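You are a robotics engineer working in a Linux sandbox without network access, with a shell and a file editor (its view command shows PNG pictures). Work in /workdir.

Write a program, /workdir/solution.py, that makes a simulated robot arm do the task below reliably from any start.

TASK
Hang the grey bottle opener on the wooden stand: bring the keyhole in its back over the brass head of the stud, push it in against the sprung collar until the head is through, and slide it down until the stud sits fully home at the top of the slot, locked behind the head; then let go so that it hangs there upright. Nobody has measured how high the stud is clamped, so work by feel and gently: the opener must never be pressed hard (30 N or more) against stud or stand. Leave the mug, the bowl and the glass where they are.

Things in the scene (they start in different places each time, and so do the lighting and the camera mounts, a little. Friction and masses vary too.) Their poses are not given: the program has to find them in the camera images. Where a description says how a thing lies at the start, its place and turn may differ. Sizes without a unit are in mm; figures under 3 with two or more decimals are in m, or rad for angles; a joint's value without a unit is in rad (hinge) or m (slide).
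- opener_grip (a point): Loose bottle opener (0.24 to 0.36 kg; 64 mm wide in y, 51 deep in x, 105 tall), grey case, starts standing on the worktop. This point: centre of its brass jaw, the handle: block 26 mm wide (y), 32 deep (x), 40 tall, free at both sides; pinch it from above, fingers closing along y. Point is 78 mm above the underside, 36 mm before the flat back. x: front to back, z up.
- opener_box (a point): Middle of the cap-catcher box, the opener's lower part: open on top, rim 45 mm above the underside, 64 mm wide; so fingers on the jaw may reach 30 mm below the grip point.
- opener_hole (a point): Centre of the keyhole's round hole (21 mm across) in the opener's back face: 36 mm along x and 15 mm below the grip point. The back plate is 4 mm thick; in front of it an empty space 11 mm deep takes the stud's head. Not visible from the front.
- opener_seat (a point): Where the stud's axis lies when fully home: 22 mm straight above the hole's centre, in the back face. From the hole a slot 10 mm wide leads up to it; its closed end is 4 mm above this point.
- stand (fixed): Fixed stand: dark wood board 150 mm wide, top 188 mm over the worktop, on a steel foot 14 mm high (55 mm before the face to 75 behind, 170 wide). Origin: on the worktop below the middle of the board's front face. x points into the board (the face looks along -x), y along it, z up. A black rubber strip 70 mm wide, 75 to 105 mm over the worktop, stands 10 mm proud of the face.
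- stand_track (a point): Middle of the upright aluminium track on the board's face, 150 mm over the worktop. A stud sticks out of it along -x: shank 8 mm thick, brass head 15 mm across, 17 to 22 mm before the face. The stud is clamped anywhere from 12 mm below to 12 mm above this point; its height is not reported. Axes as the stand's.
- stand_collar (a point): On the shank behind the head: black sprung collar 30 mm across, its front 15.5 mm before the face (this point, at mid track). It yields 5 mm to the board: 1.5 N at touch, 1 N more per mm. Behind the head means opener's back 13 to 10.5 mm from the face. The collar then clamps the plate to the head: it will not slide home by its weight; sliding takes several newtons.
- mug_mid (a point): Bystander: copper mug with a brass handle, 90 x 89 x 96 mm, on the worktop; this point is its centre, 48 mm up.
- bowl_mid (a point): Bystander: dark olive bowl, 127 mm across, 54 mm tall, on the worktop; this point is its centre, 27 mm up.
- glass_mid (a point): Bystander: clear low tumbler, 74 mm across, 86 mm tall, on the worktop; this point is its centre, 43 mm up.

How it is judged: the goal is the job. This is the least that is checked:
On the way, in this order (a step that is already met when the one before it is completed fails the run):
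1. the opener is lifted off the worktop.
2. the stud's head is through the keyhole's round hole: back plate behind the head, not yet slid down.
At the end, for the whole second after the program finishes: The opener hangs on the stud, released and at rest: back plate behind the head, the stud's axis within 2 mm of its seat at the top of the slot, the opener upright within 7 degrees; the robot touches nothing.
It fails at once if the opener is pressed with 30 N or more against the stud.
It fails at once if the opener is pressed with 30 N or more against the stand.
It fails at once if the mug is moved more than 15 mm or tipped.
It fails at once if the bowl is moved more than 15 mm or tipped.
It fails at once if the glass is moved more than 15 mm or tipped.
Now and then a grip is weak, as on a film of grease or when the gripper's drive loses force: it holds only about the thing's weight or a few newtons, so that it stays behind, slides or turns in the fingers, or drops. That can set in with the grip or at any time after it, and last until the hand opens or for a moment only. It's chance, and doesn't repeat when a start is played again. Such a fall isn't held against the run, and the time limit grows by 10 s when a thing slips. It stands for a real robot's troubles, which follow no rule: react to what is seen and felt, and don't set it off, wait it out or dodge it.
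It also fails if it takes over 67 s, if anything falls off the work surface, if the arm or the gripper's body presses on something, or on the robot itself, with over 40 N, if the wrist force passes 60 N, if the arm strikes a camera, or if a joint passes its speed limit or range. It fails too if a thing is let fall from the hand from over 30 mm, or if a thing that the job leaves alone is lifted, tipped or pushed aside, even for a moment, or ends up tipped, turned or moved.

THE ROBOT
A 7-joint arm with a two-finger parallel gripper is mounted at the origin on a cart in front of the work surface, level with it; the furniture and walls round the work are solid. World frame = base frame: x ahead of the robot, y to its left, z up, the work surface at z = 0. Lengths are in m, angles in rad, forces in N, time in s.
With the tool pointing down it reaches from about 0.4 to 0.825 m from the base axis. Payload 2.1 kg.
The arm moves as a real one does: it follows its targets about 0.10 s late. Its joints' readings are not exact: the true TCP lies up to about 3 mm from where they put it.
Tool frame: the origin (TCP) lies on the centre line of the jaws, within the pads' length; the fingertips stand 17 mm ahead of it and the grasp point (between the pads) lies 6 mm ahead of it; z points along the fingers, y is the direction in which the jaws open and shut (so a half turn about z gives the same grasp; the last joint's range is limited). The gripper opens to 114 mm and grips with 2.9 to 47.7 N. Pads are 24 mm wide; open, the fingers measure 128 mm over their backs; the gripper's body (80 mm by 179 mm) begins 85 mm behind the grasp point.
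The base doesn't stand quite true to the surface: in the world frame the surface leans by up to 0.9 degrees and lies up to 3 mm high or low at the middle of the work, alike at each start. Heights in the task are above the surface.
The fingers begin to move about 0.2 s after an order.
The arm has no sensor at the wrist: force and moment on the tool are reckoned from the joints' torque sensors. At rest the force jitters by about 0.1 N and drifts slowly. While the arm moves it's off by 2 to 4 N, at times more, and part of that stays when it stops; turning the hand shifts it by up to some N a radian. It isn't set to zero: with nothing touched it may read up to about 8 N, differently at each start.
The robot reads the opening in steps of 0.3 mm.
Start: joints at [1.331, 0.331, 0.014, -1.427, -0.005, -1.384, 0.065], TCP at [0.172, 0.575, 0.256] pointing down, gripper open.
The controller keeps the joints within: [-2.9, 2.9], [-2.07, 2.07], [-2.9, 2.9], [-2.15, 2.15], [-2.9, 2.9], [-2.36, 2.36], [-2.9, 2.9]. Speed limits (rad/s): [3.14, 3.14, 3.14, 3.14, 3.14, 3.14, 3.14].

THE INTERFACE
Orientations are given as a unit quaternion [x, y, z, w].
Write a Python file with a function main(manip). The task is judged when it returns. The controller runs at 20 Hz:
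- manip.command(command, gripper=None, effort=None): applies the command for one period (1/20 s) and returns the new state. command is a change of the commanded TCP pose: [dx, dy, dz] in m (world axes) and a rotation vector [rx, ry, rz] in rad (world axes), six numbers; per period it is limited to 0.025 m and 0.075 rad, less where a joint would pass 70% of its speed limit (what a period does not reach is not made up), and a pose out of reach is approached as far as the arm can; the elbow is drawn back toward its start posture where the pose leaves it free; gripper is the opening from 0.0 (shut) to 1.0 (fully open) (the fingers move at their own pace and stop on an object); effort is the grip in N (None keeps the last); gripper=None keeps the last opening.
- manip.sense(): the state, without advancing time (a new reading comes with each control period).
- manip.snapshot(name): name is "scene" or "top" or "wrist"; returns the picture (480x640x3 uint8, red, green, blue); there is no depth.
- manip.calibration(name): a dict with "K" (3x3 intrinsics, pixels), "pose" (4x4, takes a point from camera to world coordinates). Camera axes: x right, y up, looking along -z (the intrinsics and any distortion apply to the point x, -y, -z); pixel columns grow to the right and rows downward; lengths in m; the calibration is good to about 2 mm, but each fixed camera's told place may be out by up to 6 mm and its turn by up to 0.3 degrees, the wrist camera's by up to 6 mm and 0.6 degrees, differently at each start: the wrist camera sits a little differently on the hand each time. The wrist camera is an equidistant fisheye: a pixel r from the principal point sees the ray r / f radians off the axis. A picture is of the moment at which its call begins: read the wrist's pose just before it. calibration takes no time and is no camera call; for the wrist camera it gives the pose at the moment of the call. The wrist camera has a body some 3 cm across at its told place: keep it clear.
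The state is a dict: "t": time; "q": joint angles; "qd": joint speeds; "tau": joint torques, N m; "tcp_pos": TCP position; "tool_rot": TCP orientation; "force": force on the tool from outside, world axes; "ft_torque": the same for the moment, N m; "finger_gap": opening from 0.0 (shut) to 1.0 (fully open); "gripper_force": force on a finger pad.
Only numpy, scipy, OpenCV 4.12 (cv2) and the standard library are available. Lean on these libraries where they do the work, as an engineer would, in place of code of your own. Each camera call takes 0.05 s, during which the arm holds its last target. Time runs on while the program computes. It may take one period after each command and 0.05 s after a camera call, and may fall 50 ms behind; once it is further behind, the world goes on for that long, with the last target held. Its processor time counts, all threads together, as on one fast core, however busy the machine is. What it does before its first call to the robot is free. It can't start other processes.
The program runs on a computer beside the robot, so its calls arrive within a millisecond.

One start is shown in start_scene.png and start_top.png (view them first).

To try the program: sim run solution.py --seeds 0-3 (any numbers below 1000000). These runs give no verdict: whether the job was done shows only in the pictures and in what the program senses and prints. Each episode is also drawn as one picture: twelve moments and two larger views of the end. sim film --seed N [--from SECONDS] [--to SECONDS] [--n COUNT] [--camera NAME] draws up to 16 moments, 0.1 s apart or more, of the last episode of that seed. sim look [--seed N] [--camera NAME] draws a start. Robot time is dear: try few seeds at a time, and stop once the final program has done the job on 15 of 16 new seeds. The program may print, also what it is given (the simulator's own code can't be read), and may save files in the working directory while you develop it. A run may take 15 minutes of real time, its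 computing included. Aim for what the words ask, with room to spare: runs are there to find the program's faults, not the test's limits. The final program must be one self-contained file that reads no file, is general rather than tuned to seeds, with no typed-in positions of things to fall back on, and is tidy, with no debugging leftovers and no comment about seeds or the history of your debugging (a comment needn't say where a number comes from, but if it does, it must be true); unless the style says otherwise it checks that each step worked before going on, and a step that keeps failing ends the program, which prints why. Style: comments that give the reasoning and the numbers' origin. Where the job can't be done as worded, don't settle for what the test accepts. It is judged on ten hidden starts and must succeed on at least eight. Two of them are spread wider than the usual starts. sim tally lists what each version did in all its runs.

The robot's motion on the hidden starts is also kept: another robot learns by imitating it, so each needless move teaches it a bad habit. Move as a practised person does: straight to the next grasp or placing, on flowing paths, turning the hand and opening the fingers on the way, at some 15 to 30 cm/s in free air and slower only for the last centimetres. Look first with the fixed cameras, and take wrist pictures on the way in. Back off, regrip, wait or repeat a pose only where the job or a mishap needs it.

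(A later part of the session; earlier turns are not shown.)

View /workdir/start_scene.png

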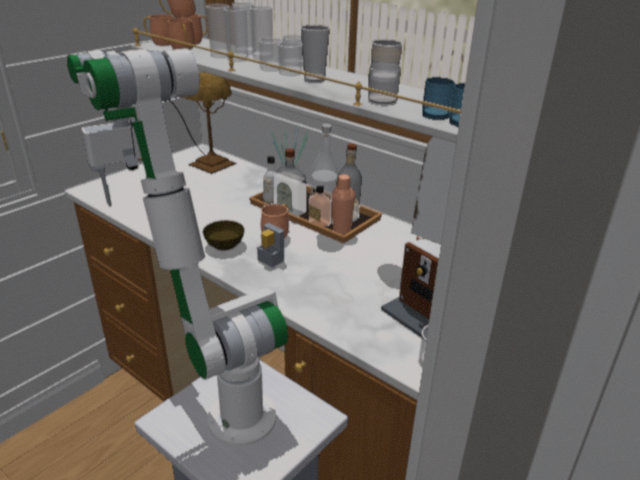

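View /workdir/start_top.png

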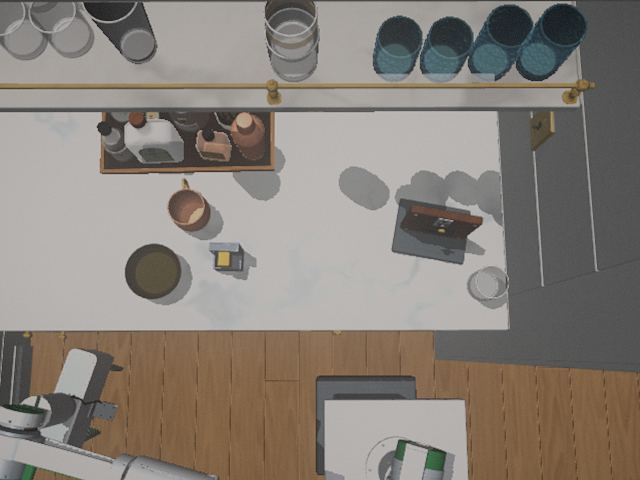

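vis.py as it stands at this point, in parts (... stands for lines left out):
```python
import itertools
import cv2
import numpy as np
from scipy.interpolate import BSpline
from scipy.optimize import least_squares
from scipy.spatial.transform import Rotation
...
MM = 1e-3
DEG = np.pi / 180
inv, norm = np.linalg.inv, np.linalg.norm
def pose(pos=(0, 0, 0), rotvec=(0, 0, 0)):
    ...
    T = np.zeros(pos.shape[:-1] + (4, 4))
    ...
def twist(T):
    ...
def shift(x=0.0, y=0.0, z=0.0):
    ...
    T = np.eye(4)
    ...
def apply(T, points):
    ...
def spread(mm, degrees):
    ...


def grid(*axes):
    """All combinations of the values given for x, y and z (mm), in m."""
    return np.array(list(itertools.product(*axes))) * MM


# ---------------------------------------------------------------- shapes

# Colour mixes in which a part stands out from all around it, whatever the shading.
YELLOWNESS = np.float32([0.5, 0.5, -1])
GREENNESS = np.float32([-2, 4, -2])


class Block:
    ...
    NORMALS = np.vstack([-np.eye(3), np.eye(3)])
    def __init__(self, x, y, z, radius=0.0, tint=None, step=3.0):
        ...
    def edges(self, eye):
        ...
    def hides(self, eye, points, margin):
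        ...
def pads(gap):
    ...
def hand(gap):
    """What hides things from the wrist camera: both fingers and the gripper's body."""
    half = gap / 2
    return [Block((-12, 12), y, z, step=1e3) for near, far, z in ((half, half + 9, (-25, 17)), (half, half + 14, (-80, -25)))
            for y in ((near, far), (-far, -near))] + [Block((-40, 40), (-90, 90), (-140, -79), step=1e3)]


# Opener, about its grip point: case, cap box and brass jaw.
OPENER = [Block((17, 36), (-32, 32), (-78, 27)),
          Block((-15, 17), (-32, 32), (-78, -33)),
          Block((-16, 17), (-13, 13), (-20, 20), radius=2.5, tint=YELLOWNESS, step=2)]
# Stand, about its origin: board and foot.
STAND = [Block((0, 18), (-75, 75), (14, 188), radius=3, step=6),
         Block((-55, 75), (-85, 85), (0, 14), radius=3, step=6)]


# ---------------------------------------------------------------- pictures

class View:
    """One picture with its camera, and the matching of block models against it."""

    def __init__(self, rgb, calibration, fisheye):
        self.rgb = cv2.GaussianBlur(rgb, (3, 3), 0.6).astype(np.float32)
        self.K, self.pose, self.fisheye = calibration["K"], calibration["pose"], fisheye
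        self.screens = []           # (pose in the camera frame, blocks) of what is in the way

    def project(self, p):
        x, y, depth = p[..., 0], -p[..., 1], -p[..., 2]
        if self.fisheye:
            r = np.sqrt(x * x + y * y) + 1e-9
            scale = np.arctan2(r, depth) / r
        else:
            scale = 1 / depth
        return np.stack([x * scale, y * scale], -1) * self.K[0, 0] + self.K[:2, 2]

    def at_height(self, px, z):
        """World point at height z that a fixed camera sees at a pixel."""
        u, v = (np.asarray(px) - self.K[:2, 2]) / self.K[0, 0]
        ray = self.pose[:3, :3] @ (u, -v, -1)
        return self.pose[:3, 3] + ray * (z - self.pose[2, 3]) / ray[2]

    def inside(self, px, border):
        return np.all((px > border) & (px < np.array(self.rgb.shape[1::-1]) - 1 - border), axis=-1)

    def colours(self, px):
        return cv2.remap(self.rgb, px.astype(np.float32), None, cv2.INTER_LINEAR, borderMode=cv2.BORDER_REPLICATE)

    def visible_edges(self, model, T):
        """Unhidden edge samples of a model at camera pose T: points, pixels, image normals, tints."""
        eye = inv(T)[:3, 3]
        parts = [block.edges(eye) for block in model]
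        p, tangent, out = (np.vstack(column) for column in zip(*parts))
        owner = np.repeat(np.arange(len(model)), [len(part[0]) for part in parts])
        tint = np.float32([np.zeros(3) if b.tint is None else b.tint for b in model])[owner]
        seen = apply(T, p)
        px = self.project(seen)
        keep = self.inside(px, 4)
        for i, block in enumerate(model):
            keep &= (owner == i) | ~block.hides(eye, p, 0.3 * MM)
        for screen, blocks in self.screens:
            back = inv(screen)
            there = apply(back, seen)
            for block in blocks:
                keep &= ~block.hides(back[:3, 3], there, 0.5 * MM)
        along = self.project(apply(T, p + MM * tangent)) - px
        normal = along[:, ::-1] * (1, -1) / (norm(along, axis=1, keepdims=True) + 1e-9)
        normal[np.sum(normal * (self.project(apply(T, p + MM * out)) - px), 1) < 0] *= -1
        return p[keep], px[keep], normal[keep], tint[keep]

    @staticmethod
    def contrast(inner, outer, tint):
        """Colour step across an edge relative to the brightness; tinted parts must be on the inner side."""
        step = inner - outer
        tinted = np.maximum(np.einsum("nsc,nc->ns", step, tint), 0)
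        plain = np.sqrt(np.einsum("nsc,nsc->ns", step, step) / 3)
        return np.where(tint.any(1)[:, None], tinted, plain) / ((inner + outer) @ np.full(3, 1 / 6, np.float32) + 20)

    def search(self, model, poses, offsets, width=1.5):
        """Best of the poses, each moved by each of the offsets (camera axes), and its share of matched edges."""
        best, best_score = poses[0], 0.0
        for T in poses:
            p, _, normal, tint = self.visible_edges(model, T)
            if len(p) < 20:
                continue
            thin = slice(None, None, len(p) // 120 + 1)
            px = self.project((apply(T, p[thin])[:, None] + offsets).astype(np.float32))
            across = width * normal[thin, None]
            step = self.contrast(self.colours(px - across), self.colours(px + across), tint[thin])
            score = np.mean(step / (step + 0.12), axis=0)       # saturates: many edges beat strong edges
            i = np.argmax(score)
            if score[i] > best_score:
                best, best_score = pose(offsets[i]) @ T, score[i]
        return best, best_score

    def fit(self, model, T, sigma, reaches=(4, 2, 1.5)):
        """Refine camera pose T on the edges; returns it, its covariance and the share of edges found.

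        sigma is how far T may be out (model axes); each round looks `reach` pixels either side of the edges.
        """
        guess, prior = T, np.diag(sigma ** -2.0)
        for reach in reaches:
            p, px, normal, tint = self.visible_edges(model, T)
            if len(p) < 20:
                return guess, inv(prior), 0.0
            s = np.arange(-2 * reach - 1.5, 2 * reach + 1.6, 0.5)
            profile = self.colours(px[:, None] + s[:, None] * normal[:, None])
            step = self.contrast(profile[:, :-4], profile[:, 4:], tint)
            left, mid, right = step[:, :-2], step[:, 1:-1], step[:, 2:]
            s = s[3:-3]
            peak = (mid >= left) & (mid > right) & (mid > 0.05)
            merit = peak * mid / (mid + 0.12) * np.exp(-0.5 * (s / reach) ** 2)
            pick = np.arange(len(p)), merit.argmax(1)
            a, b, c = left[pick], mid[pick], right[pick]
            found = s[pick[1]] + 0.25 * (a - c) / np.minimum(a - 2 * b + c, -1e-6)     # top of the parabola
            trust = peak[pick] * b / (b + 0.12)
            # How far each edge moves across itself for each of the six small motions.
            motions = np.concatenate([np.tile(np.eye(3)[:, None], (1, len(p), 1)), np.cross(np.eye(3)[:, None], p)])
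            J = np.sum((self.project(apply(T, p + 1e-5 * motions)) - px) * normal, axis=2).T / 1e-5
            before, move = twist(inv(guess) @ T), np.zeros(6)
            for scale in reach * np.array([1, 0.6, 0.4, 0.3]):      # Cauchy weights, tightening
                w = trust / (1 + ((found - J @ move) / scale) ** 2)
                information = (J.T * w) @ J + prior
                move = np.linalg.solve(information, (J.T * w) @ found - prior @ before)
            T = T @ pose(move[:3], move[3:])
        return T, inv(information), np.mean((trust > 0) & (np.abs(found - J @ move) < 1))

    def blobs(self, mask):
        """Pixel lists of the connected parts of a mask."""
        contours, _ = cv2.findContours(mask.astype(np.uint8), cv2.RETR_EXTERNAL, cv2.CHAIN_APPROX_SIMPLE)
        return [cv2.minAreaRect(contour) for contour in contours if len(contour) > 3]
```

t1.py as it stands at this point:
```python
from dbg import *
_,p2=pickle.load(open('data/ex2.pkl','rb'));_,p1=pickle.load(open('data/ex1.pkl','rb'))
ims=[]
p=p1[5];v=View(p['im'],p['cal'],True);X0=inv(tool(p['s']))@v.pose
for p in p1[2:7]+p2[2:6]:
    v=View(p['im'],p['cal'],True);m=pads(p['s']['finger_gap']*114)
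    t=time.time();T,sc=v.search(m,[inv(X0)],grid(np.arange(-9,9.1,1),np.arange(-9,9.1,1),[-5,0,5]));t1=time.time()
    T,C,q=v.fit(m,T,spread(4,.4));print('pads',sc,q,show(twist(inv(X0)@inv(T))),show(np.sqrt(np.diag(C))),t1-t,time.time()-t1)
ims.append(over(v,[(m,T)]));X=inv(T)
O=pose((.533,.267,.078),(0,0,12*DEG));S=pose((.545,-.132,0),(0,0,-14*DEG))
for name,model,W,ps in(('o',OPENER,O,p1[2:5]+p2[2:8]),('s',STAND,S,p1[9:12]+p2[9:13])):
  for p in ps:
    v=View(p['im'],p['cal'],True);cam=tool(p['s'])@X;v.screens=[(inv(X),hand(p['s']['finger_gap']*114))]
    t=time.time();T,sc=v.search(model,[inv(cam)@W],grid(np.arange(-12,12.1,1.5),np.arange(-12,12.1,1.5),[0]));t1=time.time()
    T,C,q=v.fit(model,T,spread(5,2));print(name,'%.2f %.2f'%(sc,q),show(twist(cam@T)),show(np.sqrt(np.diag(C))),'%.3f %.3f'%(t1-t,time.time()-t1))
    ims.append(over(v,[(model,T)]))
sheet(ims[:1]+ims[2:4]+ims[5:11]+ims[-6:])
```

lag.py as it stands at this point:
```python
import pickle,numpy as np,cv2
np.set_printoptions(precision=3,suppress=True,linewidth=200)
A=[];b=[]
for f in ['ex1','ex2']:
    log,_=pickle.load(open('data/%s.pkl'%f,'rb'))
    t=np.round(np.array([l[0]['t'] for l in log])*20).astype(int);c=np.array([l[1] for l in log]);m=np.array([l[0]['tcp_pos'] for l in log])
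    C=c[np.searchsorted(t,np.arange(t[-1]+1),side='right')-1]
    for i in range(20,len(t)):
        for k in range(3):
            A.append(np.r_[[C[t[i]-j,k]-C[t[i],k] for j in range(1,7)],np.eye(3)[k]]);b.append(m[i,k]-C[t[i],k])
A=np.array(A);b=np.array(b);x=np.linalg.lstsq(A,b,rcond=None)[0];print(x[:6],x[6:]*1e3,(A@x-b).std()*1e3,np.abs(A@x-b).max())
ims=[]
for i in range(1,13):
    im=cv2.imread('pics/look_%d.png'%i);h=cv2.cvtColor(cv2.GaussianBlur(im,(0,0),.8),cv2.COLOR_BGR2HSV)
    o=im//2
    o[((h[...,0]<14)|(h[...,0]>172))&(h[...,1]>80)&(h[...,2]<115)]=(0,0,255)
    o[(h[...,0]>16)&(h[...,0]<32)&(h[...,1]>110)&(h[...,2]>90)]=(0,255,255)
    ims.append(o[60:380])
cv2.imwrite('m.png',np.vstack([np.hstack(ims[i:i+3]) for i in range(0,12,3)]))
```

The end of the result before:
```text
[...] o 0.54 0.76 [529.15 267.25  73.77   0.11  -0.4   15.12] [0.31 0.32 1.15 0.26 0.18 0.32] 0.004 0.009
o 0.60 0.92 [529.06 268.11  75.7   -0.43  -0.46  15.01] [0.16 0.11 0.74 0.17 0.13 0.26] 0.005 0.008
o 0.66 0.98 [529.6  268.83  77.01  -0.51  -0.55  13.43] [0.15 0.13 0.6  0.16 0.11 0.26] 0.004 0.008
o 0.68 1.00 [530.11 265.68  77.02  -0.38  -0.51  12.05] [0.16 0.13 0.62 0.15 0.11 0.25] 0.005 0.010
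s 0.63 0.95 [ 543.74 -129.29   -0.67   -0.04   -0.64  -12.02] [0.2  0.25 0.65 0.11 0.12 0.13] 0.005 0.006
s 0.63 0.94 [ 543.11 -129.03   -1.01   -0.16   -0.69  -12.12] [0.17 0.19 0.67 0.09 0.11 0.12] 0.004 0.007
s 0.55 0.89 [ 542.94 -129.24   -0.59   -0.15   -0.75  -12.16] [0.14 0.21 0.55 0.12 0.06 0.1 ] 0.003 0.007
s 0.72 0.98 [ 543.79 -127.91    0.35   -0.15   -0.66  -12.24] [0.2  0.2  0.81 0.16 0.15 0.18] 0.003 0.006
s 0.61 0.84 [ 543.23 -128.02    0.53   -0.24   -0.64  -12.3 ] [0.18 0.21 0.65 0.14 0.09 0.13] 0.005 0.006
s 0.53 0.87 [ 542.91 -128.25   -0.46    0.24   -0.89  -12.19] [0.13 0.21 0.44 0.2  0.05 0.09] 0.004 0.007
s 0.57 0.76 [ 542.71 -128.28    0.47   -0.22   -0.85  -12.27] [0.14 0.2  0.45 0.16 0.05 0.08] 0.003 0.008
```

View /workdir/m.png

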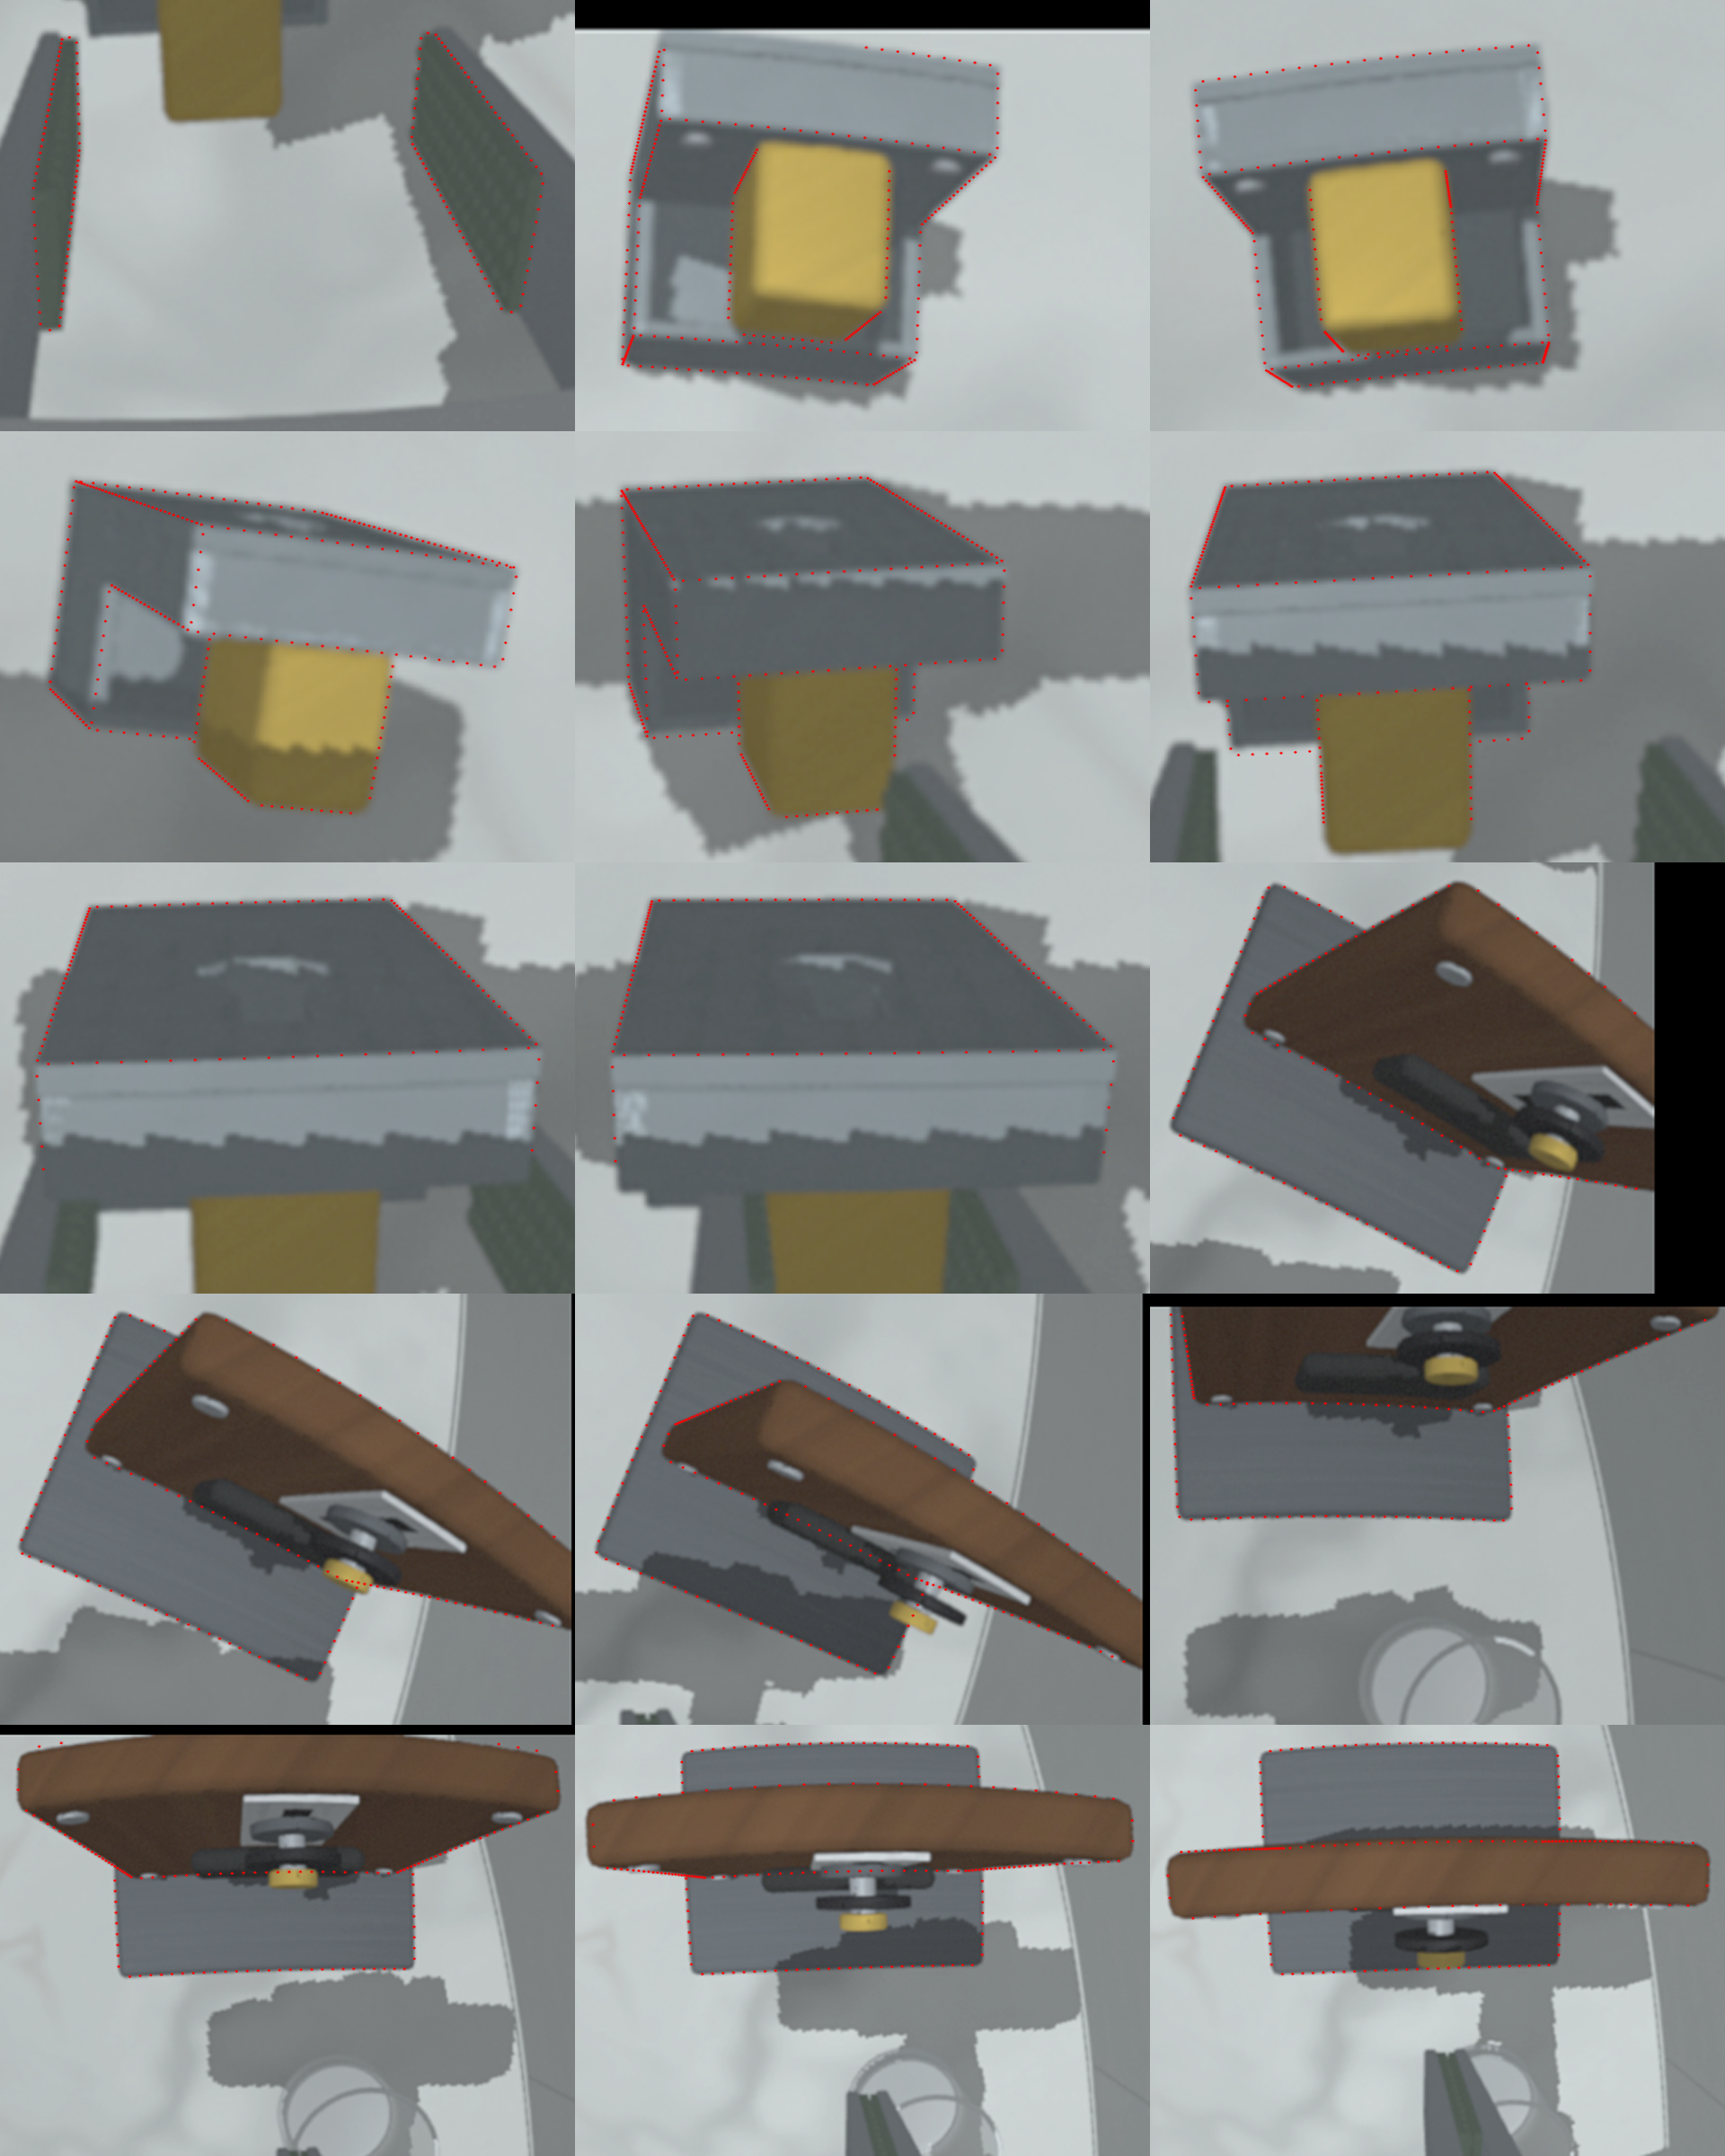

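```bash
cd /workdir; python3 - <<'E'
s=open('vis.py').read()
s=s.replace('''    def contrast(inner, outer, tint):
        """Colour step across an edge relative to the brightness; tinted parts must be on the inner side."""
        step = inner - outer
''','''    def contrast(step, brightness, tint):
        """Size of a colour step (inner less outer side) for the brightness; a tinted part must be the inner one."""
''').replace(" / ((inner + outer) @ np.full(3, 1 / 6, np.float32) + 20)"," / (brightness + 20)")
s=s.replace('''            step = self.contrast(self.colours(px - across), self.colours(px + across), tint[thin])
''','''            inner, outer = self.colours(px - across), self.colours(px + across)
            step = self.contrast(inner - outer, (inner + outer) @ np.full(3, 1 / 6, np.float32), tint[thin])
''').replace("self.contrast(profile[:, :-4], profile[:, 4:], tint)","self.contrast(profile[:, :-4] - profile[:, 4:], profile.mean((1, 2))[:, None], tint)")
s=s.replace("Block((-40, 40), (-90, 90), (-140, -79), step=1e3)","Block((-40, 38), (-90, 90), (-140, -118), step=1e3)")
s=s.replace("        return T, inv(information), np.mean","        self.dbg=(p,found - J @ move,trust)\n        return T, inv(information), np.mean")
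open('vis.py','w').write(s)
E
cat >> t1.py <<'E'
E
sed -i 's/    ims.append(over(v,\[(model,T)\]))/    ims.append(over(v,[(model,T)]));D.append((name,)+v.dbg)/; s/^ims=\[\]/ims=[];D=[]/' t1.py
cat >> t1.py <<'E'
import collections
for name,model in(('o',OPENER),('s',STAND)):
  acc=collections.defaultdict(list)
  for n,p,r,t in D:
    if n!=name: continue
    for bi,b in enumerate(model):
        d=norm(p[:,None]-b.points[None],axis=2);j=d.argmin(1);ok=(np.abs(d.min(1)-b.radius)<1e-6)&(t>.4)&(np.abs(r)<2)
        for jj,rr in zip(j[ok],r[ok]): acc[(bi,' '.join('-+'[f//3]+'xyz'[f%3] for f in b.faces[jj]))].append(rr)
  for k in sorted(acc): print(name,k,len(acc[k]),'%.2f %.2f'%(np.median(acc[k]),np.std(acc[k])))
E
python3 t1.py
```

```text
pads 0.5743739 0.9375 [-1.11  3.53 -2.83  0.06 -0.18 -0.43] [0.2  0.08 0.32 0.15 0.32 0.26] 0.011340141296386719 0.005728244781494141
pads 0.59360015 0.98125 [-1.56  3.57 -2.93  0.07 -0.34 -0.39] [0.18 0.08 0.32 0.15 0.3  0.24] 0.009980440139770508 0.00539088249206543
pads 0.5690408 0.94375 [-1.46  3.52 -2.95  0.09 -0.29 -0.34] [0.19 0.09 0.32 0.16 0.31 0.25] 0.008033037185668945 0.0052471160888671875
pads 0.54390156 0.925 [-1.7   3.52 -2.9   0.04 -0.38 -0.36] [0.2  0.08 0.32 0.16 0.31 0.26] 0.00818943977355957 0.004870891571044922
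pads 0.5378985 0.94375 [-1.64  3.47 -2.84  0.03 -0.31 -0.18] [0.2  0.08 0.32 0.17 0.32 0.27] 0.008330821990966797 0.005143404006958008
pads 0.5367431 0.88125 [-1.08  3.55 -2.87  0.09 -0.18 -0.48] [0.19 0.08 0.33 0.16 0.31 0.26] 0.008390426635742188 0.004976749420166016
pads 0.5378938 0.9625 [-1.51  3.33 -2.72  0.13 -0.31 -0.35] [0.2  0.08 0.32 0.16 0.31 0.26] 0.008663415908813477 0.005773782730102539
pads 0.52530015 0.93125 [-1.47  3.45 -2.93  0.09 -0.28 -0.31] [0.2  0.08 0.32 0.17 0.31 0.27] 0.008409976959228516 0.005121469497680664
pads 0.5315229 0.95 [-1.62  3.45 -2.86  0.09 -0.35 -0.33] [0.21 0.08 0.32 0.16 0.31 0.27] 0.008339881896972656 0.00534820556640625
o 0.65 0.86 [532.52 267.5   73.3   -0.03  -0.67  15.04] [0.52 0.62 1.11 0.31 0.28 0.3 ] 0.005 0.008
o 0.68 0.87 [531.46 268.88  73.46   0.05  -0.76  14.86] [0.31 0.22 1.04 0.2  0.26 0.25] 0.004 0.009
o 0.66 0.91 [530.65 269.78  73.95  -0.42  -1.02  14.62] [0.24 0.12 1.02 0.22 0.24 0.26] 0.004 0.007
o 0.63 0.78 [530.63 267.6   75.92  -0.35  -0.42  15.  ] [0.28 1.09 1.57 0.45 0.22 0.32] 0.004 0.009
o 0.66 0.88 [529.98 266.25  72.55   0.25  -0.68  14.66] [0.16 0.48 1.12 0.31 0.14 0.21] 0.004 0.009
o 0.54 0.74 [529.2  267.5   74.37   0.11  -0.58  15.12] [0.31 0.31 1.14 0.25 0.18 0.33] 0.004 0.009
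o 0.61 0.92 [529.18 268.2   75.75  -0.36  -0.67  15.07] [0.16 0.1  0.63 0.17 0.13 0.24] 0.005 0.009
o 0.59 0.90 [529.67 268.7   76.73  -0.35  -0.69  13.65] [0.12 0.08 0.37 0.15 0.11 0.21] 0.005 0.010
o 0.66 0.98 [530.19 265.72  76.9   -0.26  -0.61  12.02] [0.13 0.12 0.4  0.14 0.11 0.24] 0.004 0.007
s 0.65 0.94 [ 543.28 -129.07    0.32   -0.11   -0.69  -12.17] [0.19 0.25 0.64 0.11 0.12 0.13] 0.003 0.006
s 0.63 0.96 [ 542.83 -128.91   -0.17   -0.15   -0.7   -12.25] [0.17 0.19 0.68 0.09 0.11 0.11] 0.004 0.006
s 0.56 0.89 [ 542.77 -129.04    0.51   -0.15   -0.8   -12.29] [0.14 0.21 0.54 0.12 0.06 0.09] 0.004 0.006
s 0.74 0.98 [ 543.39 -127.97    1.12   -0.13   -0.64  -12.36] [0.2  0.2  0.79 0.16 0.15 0.17] 0.003 0.006
s 0.61 0.83 [ 543.02 -128.18    1.2    -0.2    -0.67  -12.34] [0.17 0.21 0.52 0.13 0.09 0.12] 0.003 0.006
s 0.55 0.91 [ 542.79 -128.3     0.75   -0.2    -0.86  -12.39] [0.12 0.2  0.43 0.18 0.05 0.08] 0.003 0.006
s 0.58 0.71 [ 542.74 -128.35    1.28   -0.2    -0.86  -12.38] [0.14 0.19 0.36 0.12 0.05 0.08] 0.003 0.006
o (0, '+x +y') 232 0.08 0.37
o (0, '+x +z') 176 -0.12 0.33
o (0, '+y +z') 43 0.56 0.63
o (0, '-x +y') 81 -0.00 0.43
o (0, '-x +z') 162 0.16 0.37
o (0, '-x -y') 62 0.07 0.22
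o (0, '-y +x') 170 0.04 0.29
o (0, '-y +z') 49 -0.05 0.56
o (0, '-z +x') 105 -0.10 0.17
o (0, '-z +y') 29 -0.04 0.24
o (1, '+y +z') 55 0.85 0.52
o (1, '-x +y') 83 0.14 0.74
o (1, '-x +z') 77 -0.51 0.86
o (1, '-x -y') 46 -0.01 0.36
o (1, '-x -z') 72 0.30 0.70
o (1, '-y +z') 32 -0.21 0.46
o (1, '-z +y') 50 0.02 0.17
o (2, '+x +y') 34 -0.38 0.15
o (2, '+y +z') 14 0.04 0.13
o (2, '-x +y') 85 -0.52 0.24
o (2, '-x +z') 49 -0.09 0.26
o (2, '-x -y') 49 -0.98 0.57
o (2, '-x -z') 40 -0.76 0.39
o (2, '-y +x') 17 -0.11 0.07
o (2, '-y +z') 95 0.14 0.29
o (2, '-y -z') 14 -0.17 0.17
o (2, '-z +y') 74 -0.50 0.38
s (0, '+x +y') 103 -0.07 0.50
s (0, '+x +z') 73 -0.11 0.24
s (0, '+y +z') 6 0.09 0.28
s (0, '-x +y') 72 -0.21 0.40
s (0, '-x +z') 23 0.20 0.44
s (0, '-x -y') 139 -0.23 0.43
s (0, '-x -z') 101 -0.41 0.70
s (0, '-y +x') 16 0.77 0.61
s (0, '-y +z') 6 0.43 0.37
s (0, '-z +x') 14 1.25 0.45
s (0, '-z +y') 6 -0.04 0.15
s (1, '+x +y') 3 -0.24 0.12
s (1, '+x +z') 92 -0.06 0.19
s (1, '+y +z') 51 -0.02 0.14
s (1, '-x +y') 3 -0.48 0.26
s (1, '-x +z') 135 0.13 0.18
s (1, '-x -y') 2 0.17 0.07
s (1, '-x -z') 54 0.23 0.20
s (1, '-y +z') 68 -0.00 0.39
s (1, '-z +y') 60 0.16 0.17
```

```bash
cd /workdir; python3 - <<'E'
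s=open('vis.py').read()
s=s[:s.index('    def blobs(')]
s=s.replace('''        """World point at height z that a fixed camera sees at a pixel."""
        u, v = (np.asarray(px) - self.K[:2, 2]) / self.K[0, 0]
        ray = self.pose[:3, :3] @ (u, -v, -1)
''','''        """World point at height z that is seen at a pixel."""
        u, v = (np.asarray(px) - self.K[:2, 2]) / self.K[0, 0]
        r = np.hypot(u, v) + 1e-9
        ray = self.pose[:3, :3] @ (u, -v, -r / np.tan(r) if self.fisheye else -1)
''')
s=s.replace("        self.dbg=(p,found - J @ move,trust)\n","")
s=s.replace("Block((-16, 17), (-13, 13), (-20, 20), radius=2.5","Block((-15.5, 17), (-13, 13), (-20, 20), radius=3")
open('part1.py','w').write(s)
E
cat > part2.py <<'E'
    def patches(self, hues, saturation, values):
        """Centre, long side's two ends and area (pixels) of each patch of a colour."""
        hsv = cv2.cvtColor(self.rgb.astype(np.uint8), cv2.COLOR_RGB2HSV)
        mask = cv2.inRange(hsv, (hues[0], saturation, values[0]), (hues[1], 255, values[1]))
        mask = cv2.morphologyEx(mask, cv2.MORPH_CLOSE, np.ones((3, 3), np.uint8))
        for contour in cv2.findContours(mask, cv2.RETR_LIST, cv2.CHAIN_APPROX_SIMPLE)[0]:
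            area = cv2.contourArea(contour)
            if area > 30:
                a, b, c, _ = cv2.boxPoints(cv2.minAreaRect(contour))
                half = max(b - a, c - b, key=norm) / 2
                yield (a + c) / 2, ((a + c) / 2 - half, (a + c) / 2 + half), area


def reachable(point):
    """In front of the robot and within its reach of 0.4 to 0.825 m, with some slack."""
    return point[0] > 0.25 and 0.33 < norm(point[:2]) < 0.86


def best_fit(view, model, candidates, offsets, sigma):
    """World pose of the model from the best of several groups of world poses, or None."""
    to_camera = inv(view.pose)
    offsets = offsets @ to_camera[:3, :3].T
    found = [view.search(model, [to_camera @ T for T in poses], offsets) for poses in candidates]
    if found:
        T, score = max(found, key=lambda result: result[1])
        T, _, share = view.fit(model, T, sigma)
        log('best_fit', [round(float(f[1]), 2) for f in found], share)
        if score > 0.4 and share > 0.5:
            return view.pose @ T
    return None


def find_stand(view):
    """The board is a dark red-brown patch about 150 mm long; it faces the robot's side."""
    candidates = []
    for centre, ends, _ in view.patches((0, 14), 55, (15, 135)):
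        middle = view.at_height(centre, 0.15) * (1, 1, 0)
        along = view.at_height(ends[1], 0.15) - view.at_height(ends[0], 0.15)
        if reachable(middle) and 0.12 < norm(along) < 0.23:
            inward = np.cross(along, (0, 0, 1))
            inward *= np.sign(inward @ middle)
            yaw = np.arctan2(inward[1], inward[0])
            candidates.append([pose(middle, (0, 0, yaw + turn * DEG)) for turn in range(-9, 10, 3)])
    steps = np.arange(-28, 29, 4)
    return best_fit(view, STAND, candidates, grid(steps, steps, [0]), spread((8, 8, 3), (0.5, 0.5, 4)))


def find_opener(view):
    """The jaw is a brass patch 26 by 32 mm, or up to 52 mm long when its side shows too."""
    candidates = []
    for centre, ends, _ in view.patches((16, 32), 80, (55, 255)):
        jaw = view.at_height(centre, 0.09)
        length = norm(view.at_height(ends[1], 0.09) - view.at_height(ends[0], 0.09))
        if reachable(jaw) and 0.02 < length < 0.06:
            candidates.append([pose((*jaw[:2], GRIP_HEIGHT), (0, 0, yaw * DEG)) for yaw in range(-180, 180, 10)])
    steps = np.arange(-6, 7, 2)
    return best_fit(view, OPENER, candidates, grid(steps, steps, [0]), spread((5, 5, 3), (0.5, 0.5, 6)))


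def brass_centre(view, expected):
    """Centroid of the one brass patch round the expected pixels; None if it is cut off or missing."""
    lo, hi = np.maximum(expected.min(0) - 30, 0).astype(int), (expected.max(0) + 30).astype(int)
    patch = view.rgb[lo[1]:hi[1], lo[0]:hi[0]]
    # Brass has far more green than blue; wood and steel do not. The ratio ignores shading.
    brass = (patch[..., 1] - patch[..., 2]) / (patch[..., 1] + 15) - 0.5 * np.maximum(
        patch[..., 0] - 1.3 * patch[..., 1], 0) / (patch[..., 1] + 15)
    weight = np.clip((brass - 0.22) / 0.12, 0, 1)
    count, labels, stats, _ = cv2.connectedComponentsWithStats((weight > 0).astype(np.uint8))
    if count < 2:
        return None
    i = 1 + np.argmax(stats[1:, cv2.CC_STAT_AREA])
    x, y, w, h, area = stats[i]
    if not 100 < area < 1200 or min(x, y) == 0 or x + w == patch.shape[1] or y + h == patch.shape[0]:
        return None
    m = cv2.moments(weight * (labels == i))
    return lo + np.array([m["m10"], m["m01"]]) / m["m00"]


class Scene:
    """Joint Kalman estimate of the wrist camera's mounting error and the poses of opener and stand."""
    SLOTS = {"mount": slice(0, 6), "opener": slice(6, 12), "stand": slice(12, 18)}

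    def __init__(self):
        self.poses = {"mount": np.eye(4)}
        self.cov = np.diag(np.tile(spread(3.5, 0.35), 3) ** 2)      # the told mount is out by up to 6 mm, 0.6 deg
        self.sightings = []         # (view, pixel) of the stud's head
        self.stud = np.array([HEAD_X, 0, TRACK_HEIGHT])             # head's centre in the stand's frame
        self.stud_sigma = 12 * MM

    def place(self, name, T, sigma):
        slot = self.SLOTS[name]
        self.poses[name] = T
        self.cov[slot] = self.cov[:, slot] = 0
        self.cov[slot, slot] = np.diag(sigma ** 2)

    def camera(self, told):
        return told @ self.poses["mount"]

    def update(self, name, expected, measured, cov):
        """Take in a measured camera-frame pose; name None is the hand, whose own pose is known."""
        back = inv(expected)
        R = back[:3, :3]
        H = np.zeros((6, 18))
        H[:, :6] = -np.block([[R, np.cross(back[:3, 3], R.T).T], [np.zeros((3, 3)), R]])
        if name:
            H[:, self.SLOTS[name]] = np.eye(6)
        noise = cov + np.diag(spread(0.4, 0.1) ** 2)        # the arm's readings, and the models' sizes
        gain = self.cov @ H.T @ inv(H @ self.cov @ H.T + noise)
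        change = gain @ twist(back @ measured)
        self.cov -= gain @ H @ self.cov
        for key in self.poses:
            d = change[self.SLOTS[key]]
            self.poses[key] = self.poses[key] @ pose(d[:3], d[3:])

    def observe(self, view, name, model, world=None):
        """Match a model in a wrist picture and update; returns whether it was seen."""
        expected = inv(self.camera(view.pose)) @ (self.poses[name] if name else world)
        in_frame = view.inside(view.project(apply(expected, np.vstack([b.points for b in model]))), 4)
        if in_frame.mean() < 0.6:
            return False
        T, sigma = expected, spread(3, 1.5)
        slot = self.SLOTS[name or "mount"]
        if self.cov[slot, slot][:2, :2].trace() > (4 * MM) ** 2:      # not yet seen from close by
            steps = np.arange(-10, 11) * (1.5 if name else 0.9)
            T, _ = view.search(model, [expected], grid(steps, steps, [0] if name else [-4, 0, 4]))
            sigma = spread(5, 2.5)
        T, cov, share = view.fit(model, T, sigma)
        log('observe', name, share, twist(inv(expected) @ T), rec=(view, model, T))
        if share > 0.55:
            self.update(name, expected, T, cov)
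        return share > 0.55

    def observe_stud(self, view):
        """Triangulate the stud's head from the pictures in which the collar does not overlap it."""
        to_camera = inv(self.camera(view.pose)) @ self.poses["stand"]
        track = view.project(apply(to_camera, np.array([(HEAD_X, 0, TRACK_HEIGHT + z * MM) for z in (-12, 12)])))
        if inv(to_camera)[0, 3] < HEAD_X and view.inside(track, 10).all():
            px = brass_centre(view, track)
            if px is not None:
                self.sightings.append((view, px))
        if not self.sightings:
            return
        frames = [inv(self.camera(v.pose)) @ self.poses["stand"] for v, _ in self.sightings]

        def misfit(mm):
            pixels = [(v.project(apply(T, mm * MM)) - px) / 0.5 for T, (v, px) in zip(frames, self.sightings)]
            return np.r_[np.ravel(pixels), (mm - (HEAD_X / MM, 0, TRACK_HEIGHT / MM)) / (0.4, 0.4, 12)]

        result = least_squares(misfit, self.stud / MM, loss="soft_l1", max_nfev=8)
        self.stud = result.x * MM
        self.stud_sigma = np.sqrt(inv(result.jac.T @ result.jac)[2, 2]) * MM
        log('stud', len(frames), result.x, self.stud_sigma / MM, result.fun[-5:-3] / 2)

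    def stud_frame(self):
        """The stand's axes, placed where the stud's axis meets the board's face."""
        return self.poses["stand"] @ pose(self.stud - (HEAD_X, 0, 0))


# ---------------------------------------------------------------- motion

class Arm:
    """Follows a reference pose of the tool, and takes wrist pictures on the move."""
    LEVER = 0.2         # m of path that one radian of turn counts for

    def __init__(self, manip):
        self.manip = manip
        self.state = manip.sense()
        self.ref = self.sent = self.tool
        self.trim = np.zeros(6)     # what must be added to the reference for the readings to meet it
        self.past = [(self.state["t"], self.ref)]
        self.opening, self.effort = OPEN_GAP, GRIP_FORCE
        self.speed = 0.0
        self.since_picture = 0
        self.forces = [self.state["force"]]

    @property
    def tool(self):
        return pose(self.state["tcp_pos"], Rotation.from_quat(self.state["tool_rot"]).as_rotvec())

    @property
    def gap(self):
        return self.state["finger_gap"] * FULL_GAP

    def force(self, periods=2):
        return np.mean(self.forces[-periods:], axis=0)

    @staticmethod
    def difference(a, b):
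        """From b to a, in world axes."""
        return np.r_[a[:3, 3] - b[:3, 3], twist(a @ inv(b))[3:]]

    @staticmethod
    def moved(T, d):
        result = pose(rotvec=d[3:]) @ T
        result[:3, 3] = T[:3, 3] + d[:3]
        return result

    def step(self, ref, free=True):
        """One control period towards ref. Only a free hand is trimmed: in contact that would wind up force."""
        d = self.difference(self.moved(ref, self.trim), self.sent)
        d /= max(1, norm(d[:3]) / 0.025, norm(d[3:]) / 0.075)
        self.state = self.manip.command(d, self.opening / FULL_GAP, self.effort)
        self.ref, self.sent = ref, self.moved(self.sent, d)
        self.past = self.past[-4:] + [(self.state["t"], ref)]
        self.forces = self.forces[-10:] + [self.state["force"]]
        self.since_picture += 1
        if free:
            errors = np.array([self.difference(T, self.tool) for _, T in self.past])
            late = [np.interp(self.state["t"] - LAG, [t for t, _ in self.past], e) for e in errors.T]
            self.trim += 0.15 * np.clip(late, -spread(3, 0.3), spread(3, 0.3))
        log('step', quiet=(self.state, ref, self.trim.copy()))

    def picture(self, name="wrist"):
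        self.state = self.manip.sense()
        calibration = self.manip.calibration(name)
        view = View(self.manip.snapshot(name), calibration, fisheye=name == "wrist")
        view.tool, view.gap = self.tool, self.gap
        self.state = self.manip.sense()
        self.since_picture = 0
        log('picture', quiet=view)
        return view

    def travel(self, plan, watch=None, every=4, top=0.27, brake=0.35, end=0.0, free=True):
        """Flow along a spline with the corner poses plan(), which may change on the way.

        watch is given a wrist picture every few periods. It stops early if something is struck.
        """
        start = self.ref

        def corners():
            return np.array([np.zeros(6)] + [self.difference(T, start) for T in plan()])

        points = corners()
        degree = min(2, len(points) - 1)
        knots = np.r_[[0] * degree, np.linspace(0, 1, len(points) - degree + 1), [1] * degree]
        us = np.linspace(0, 1, 120)
        basis = BSpline.design_matrix(us, knots, degree).toarray()
        u, rest = 0.0, self.force(4)
        while True:
            wanted = corners()
            points += 0.4 * (wanted - points)       # a new estimate bends the path, without a jump
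            path = basis @ points
            lengths = np.r_[0, np.cumsum(norm(np.diff(path, axis=0) * np.repeat([1, self.LEVER], 3), axis=1) + 1e-9)]
            done = np.interp(u, us, lengths)
            left = lengths[-1] - done
            # A picture holds the target for one period: the steps either side of it share that time.
            dt = PERIOD * (1.5 if watch and self.since_picture in (0, every - 1) else 1)
            self.speed = min(top, self.speed + 0.7 * dt, np.sqrt(end ** 2 + 2 * brake * left))
            u = np.interp(done + self.speed * dt, lengths, us)
            self.step(self.moved(start, np.array([np.interp(u, us, column) for column in path.T])), free)
            if norm(self.force() - rest) > BUMP_FORCE:
                self.speed = 0.0
                raise Mishap("the hand ran into something")
            if watch and self.since_picture >= every:
                watch(self.picture())
            if u >= 1 and norm(wanted[-1, :3] - points[-1, :3]) < 0.5 * MM:
                self.speed = end
                return

    def fingers(self, opening, free=True):
        """Open or close and wait until the fingers have stopped, or are clear of the jaw."""
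        self.opening, self.speed = opening, 0.0
        for _ in range(30):
            before = self.gap
            self.step(self.ref, free)
            if opening > 0 and self.gap > JAW_WIDTH + 12:
                return
            if opening == 0 and abs(self.gap - before) < 0.4 and (self.state["gripper_force"] > 2 or self.gap < 5):
                return


# ---------------------------------------------------------------- the job

class Mishap(Exception):
    """A step did not work, and another try may."""


class Job:
    def __init__(self, manip):
        self.arm = Arm(manip)
        self.scene = Scene()
        self.told_mount = inv(self.arm.tool) @ manip.calibration("wrist")["pose"]
        self.held = None            # the opener's pose in the wrist camera's frame, while it is in the hand
        self.pads_seen = 0

    def camera_on_tool(self):
        return self.scene.camera(self.told_mount)

    def opener(self):
        """World pose of the held opener."""
        return self.arm.tool @ self.camera_on_tool() @ self.held

    def tool_for(self, opener):
        """Tool pose that brings the held opener to a world pose."""
        return opener @ inv(self.camera_on_tool() @ self.held)

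    def hole(self):
        """The keyhole's centre in the stud's frame, mm: x is minus the distance from the face."""
        return (inv(self.scene.stud_frame()) @ self.opener() @ HOLE)[:3, 3] / MM

    def tool_for_hole(self, x, y, z):
        return self.tool_for(self.scene.stud_frame() @ shift(x, y, z) @ inv(HOLE))

    def screen_hand(self, view):
        view.screens = [(inv(self.camera_on_tool()), hand(view.gap))]

    def survey(self):
        view = self.arm.picture("top")
        for name, find in (("stand", find_stand), ("opener", find_opener)):
            T = find(view)
            if T is None:
                raise Mishap("no %s in the top camera's picture" % name)
            log('survey', name, twist(T))
            self.scene.place(name, T, spread((7, 7, 4), (0.7, 0.7, 3)))

    def pick(self):
        scene, arm = self.scene, self.arm
        seen = []

        def watch(view):
            if self.pads_seen < 3 and abs(view.gap - OPEN_GAP) < 1:
                self.pads_seen += scene.observe(view, None, pads(view.gap), view.tool)
            self.screen_hand(view)
            seen.append(scene.observe(view, "opener", OPENER))

        def plan():
            grasp = scene.poses["opener"] @ GRASP
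            return [shift(z=110) @ grasp, grasp]

        arm.opening = OPEN_GAP
        arm.travel(plan, watch)
        log('at grasp', twist(inv(scene.poses["opener"] @ GRASP) @ arm.tool), twist(scene.poses['mount']), twist(scene.poses['opener']))
        arm.fingers(0)
        if abs(arm.gap - JAW_WIDTH) > 3:
            raise Mishap("the fingers closed to %.0f mm, not on the jaw" % arm.gap)
        self.held = inv(arm.tool @ self.camera_on_tool()) @ scene.poses["opener"]
        self.held_cov = np.diag(spread(1.5, 1) ** 2)
        self.gripped = self.held
        self.track(arm.picture())
        self.gripped = self.held

    def track(self, view):
        if self.arm.gap < JAW_WIDTH - 4:
            raise Mishap("the opener has left the fingers")
        self.screen_hand(view)
        view.screens.append((inv(self.scene.camera(view.pose)) @ self.scene.poses["stand"], STAND[:1]))
        T, cov, share = view.fit(OPENER, self.held, spread(2, 1.5))
        log('track', share, twist(inv(self.gripped) @ T), np.sqrt(np.diag(cov)), rec=(view, OPENER, T))
        self.held_cov += np.diag(spread(0.2, 0.15) ** 2)
        gain = self.held_cov @ inv(self.held_cov + cov)
        d = gain @ twist(inv(self.held) @ T)
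        self.held_cov -= gain @ self.held_cov
        self.held = self.held @ pose(d[:3], d[3:])

    def carry(self):
        scene = self.scene
        start = self.arm.ref
        side = (inv(scene.poses["stand"]) @ start)[1, 3] / MM

        def watch(view):
            self.track(view)
            self.screen_hand(view)
            view.screens.append((self.held, OPENER))
            if scene.observe(view, "stand", STAND):
                scene.observe_stud(view)

        def plan():
            high = CARRY_HOLE - scene.stud[2] / MM
            return [shift(z=125) @ start, self.tool_for_hole(-110, 0.3 * side, high),
                    self.tool_for_hole(-50, 0, 0.5 * high), self.tool_for_hole(-34, 0, 0), self.tool_for_hole(-27, 0, 0)]

        self.arm.travel(plan, watch, brake=0.15, end=0.02)

    def push(self):
        arm = self.arm
        x, rest = -27.0, arm.force(4)
        axes = self.scene.stud_frame()[:3, :3]
        for i in range(60):
            x += 1.0
            arm.step(self.tool_for_hole(x, 0, 0), free=x < -20)
            f = (arm.force(1) - rest) @ axes
            log('push', x, self.hole(), f)
            if -f[0] > 12 or x > -9.5:
                break
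            if arm.since_picture >= 4:
                self.track(arm.picture())
        for i in range(4):
            arm.step(self.tool_for_hole(x, 0, 0), free=False)
            log('push', x, self.hole(), (arm.force(1) - rest) @ axes)
        x = -11.0
        if self.hole()[0] < -14:
            raise Mishap("blocked")
        z = 0.0
        for i in range(60):
            z -= 1.2
            arm.step(self.tool_for_hole(x, 0, z), free=False)
            f = (arm.force(1) - rest) @ axes
            log('slide', z, self.hole(), f)
            if f[2] > 13 or z < -27:
                break
            if arm.since_picture >= 4:
                self.track(arm.picture())
        for i in range(4):
            arm.step(self.tool_for_hole(x, 0, z), free=False)
            log('slide', z, self.hole(), (arm.force(1) - rest) @ axes)
        arm.ref = self.tool_for_hole(-12, 0, self.hole()[2])
        self.scene.place("opener", self.opener(), spread(2, 2))
        arm.fingers(OPEN_GAP, free=False)
        start = arm.ref

        def watch(view):
            self.screen_hand(view)
            view.screens.append((inv(self.scene.camera(view.pose)) @ self.scene.poses["stand"], STAND[:1]))
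            self.scene.observe(view, "opener", OPENER)
            log('hung', twist(inv(self.scene.stud_frame()) @ self.scene.poses["opener"] @ HOLE))

        arm.travel(lambda: [start @ shift(-30, 0, -60)], watch)


def main(manip):
    job = Job(manip)
    job.survey()
    job.pick()
    job.carry()
    job.push()
E
cat > consts.py <<'E'

GRIP_HEIGHT = 0.078
HEAD_X = -19.5 * MM
TRACK_HEIGHT = 0.150
FULL_GAP, OPEN_GAP, JAW_WIDTH = 114.0, 56.0, 26.0
GRIP_FORCE = 45.0
PERIOD, LAG = 0.05, 0.09
BUMP_FORCE = 20.0
CARRY_HOLE = 63 + 115
HOLE = shift(36, 0, -15)
GRASP = pose((0, 0, -2 * MM), (np.pi, 0, 0))
E
cat > devtail.py <<'E'


import pickle as _pk, os as _os, traceback as _tb
np.set_printoptions(precision=1, suppress=True, linewidth=200)
_L = []; _M = [None]
def log(tag, *a, rec=None, quiet=None):
    t = _M[0].sense()['t'] if _M[0] else 0
    def f(x):
        if isinstance(x, np.ndarray) and x.shape == (6,): return '%s%s' % (x[:3] / MM, x[3:] / DEG)
        if isinstance(x, (float, np.floating)): return '%.2f' % x
        return str(x)
    _L.append((t, tag, a, rec, quiet, f))
_main = main
def main(manip):
    _M[0] = manip
    key = '%.4f' % manip.calibration('top')['pose'][1, 3]
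    try: _main(manip)
    except Exception: print(_tb.format_exc())
    txt = ['%.2f %s %s' % (t, tag, ' '.join(f(x) for x in a)) for t, tag, a, rec, q, f in _L if q is None]
    open('data/run_%s.txt' % key, 'w').write('\n'.join(txt) + '\n')
    print(key); print('\n'.join([l for l in txt if l.split()[1] in ('!', 'hung')]))
    views = [q for t, tag, a, rec, q, f in _L if tag == 'picture']
    ids = {id(v): i for i, v in enumerate(views)}
    _pk.dump(dict(views=[dict(v.__dict__, rgb=v.rgb.astype(np.uint8), screens=[]) for v in views],
                  recs=[(t, tag, a, ids[id(rec[0])], rec[2]) for t, tag, a, rec, q, f in _L if rec],
                  steps=[q for t, tag, a, rec, q, f in _L if tag == 'step']), open('data/run_%s.pkl' % key, 'wb'))
E
cat > build.sh <<'E'
python3 - <<'P'
a=open('part1.py').read();k='# ---------------------------------------------------------------- shapes'
open('dev.py','w').write(a.replace(k,open('consts.py').read()+'\n\n'+k)+open('part2.py').read()+open('devtail.py').read())
P
E
sh build.sh; python3 - <<'E'
import dev,pickle,time,cv2,numpy as np
d=pickle.load(open('data/g1_866.pkl','rb'))
for i in range(1,13):
    v=dev.View(cv2.imread('pics/look_%d.png'%i)[...,::-1].copy(),d['top_cal'],False)
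    t=time.time();a=dev.find_stand(v);t1=time.time();b=dev.find_opener(v)
    print([None if T is None else np.round(dev.twist(T)[[0,1,5]]*(1e3,1e3,57.3)) for T in(a,b)],'%.2f %.2f'%(t1-t,time.time()-t1),[l[2] for l in dev._L[-2:]])
E
```

```text
[array([565., -75.,  -6.]), array([487., 142.,   4.])] 0.04 0.22 [([0.8], np.float64(0.9263157894736842)), ([0.24, 0.75, 0.51, 0.54], np.float64(0.8888888888888888))]
[array([605., -69.,   5.]), array([532., 155.,  -4.])] 0.04 0.71 [([0.79], np.float64(0.9057591623036649)), ([0.14, 0.13, 0.21, 0.26, 0.29, 0.25, 0.33, 0.26, 0.26, 0.43, 0.73, 0.47, 0.33], np.float64(0.921875))]
[array([626.,  15., -24.]), array([401., 211.,  20.])] 0.03 0.54 [([0.84], np.float64(0.8928571428571429)), ([0.3, 0.26, 0.28, 0.33, 0.29, 0.3, 0.72, 0.4, 0.51, 0.37], np.float64(0.9049180327868852))]
[array([543., -36.,  -8.]), array([445., 309.,   9.])] 0.06 0.34 [([0.38, 0.8], np.float64(0.868421052631579)), ([0.45, 0.36, 0.26, 0.77, 0.56, 0.37], np.float64(0.8725490196078431))]
[array([566.,  79.,   3.]), array([471., 305., -22.])] 0.04 0.18 [([0.71], np.float64(0.9326424870466321)), ([0.66, 0.47, 0.33], np.float64(0.7166123778501629))]
[array([517., -30., -12.]), array([569., 397.,  -8.])] 0.05 0.60 [([0.78], np.float64(0.9791666666666666)), ([0.22, 0.42, 0.21, 0.29, 0.37, 0.24, 0.76, 0.52, 0.51, 0.49, 0.38], np.float64(0.8534201954397395))]
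[array([521., -13.,  -6.]), array([440., 253.,  -9.])] 0.04 0.52 [([0.82], np.float64(0.9581151832460733)), ([0.42, 0.25, 0.24, 0.25, 0.27, 0.47, 0.75, 0.41, 0.53], np.float64(0.8078175895765473))]
[array([564., -16.,  10.]), array([526., 290.,   1.])] 0.06 1.19 [([0.38, 0.81], np.float64(0.9635416666666666)), ([0.15, 0.15, 0.39, 0.31, 0.26, 0.27, 0.28, 0.53, 0.24, 0.32, 0.43, 0.32, 0.43, 0.79, 0.51, 0.34], np.float64(0.8071895424836601))]
[array([637., -61., -30.]), array([535., 217.,  16.])] 0.05 0.53 [([0.8], np.float64(0.8392857142857143)), ([0.34, 0.34, 0.25, 0.67, 0.45], np.float64(0.8562091503267973))]
[array([516.,  17., -32.]), array([353., 381.,  -7.])] 0.06 0.81 [([0.83], np.float64(0.9635416666666666)), ([0.25, 0.26, 0.24, 0.3, 0.34, 0.75, 0.43, 0.54], np.float64(0.8959731543624161))]
[array([468., 101., -10.]), array([395., 378., -24.])] 0.05 0.73 [([0.81], np.float64(0.9123711340206185)), ([0.27, 0.25, 0.39, 0.69, 0.37, 0.54, 0.35], np.float64(0.875))]
[array([631.,  62., -25.]), array([483., 397., -10.])] 0.05 0.21 [([0.74], np.float64(0.8922155688622755)), ([0.68, 0.46], np.float64(0.7231270358306189))]
```

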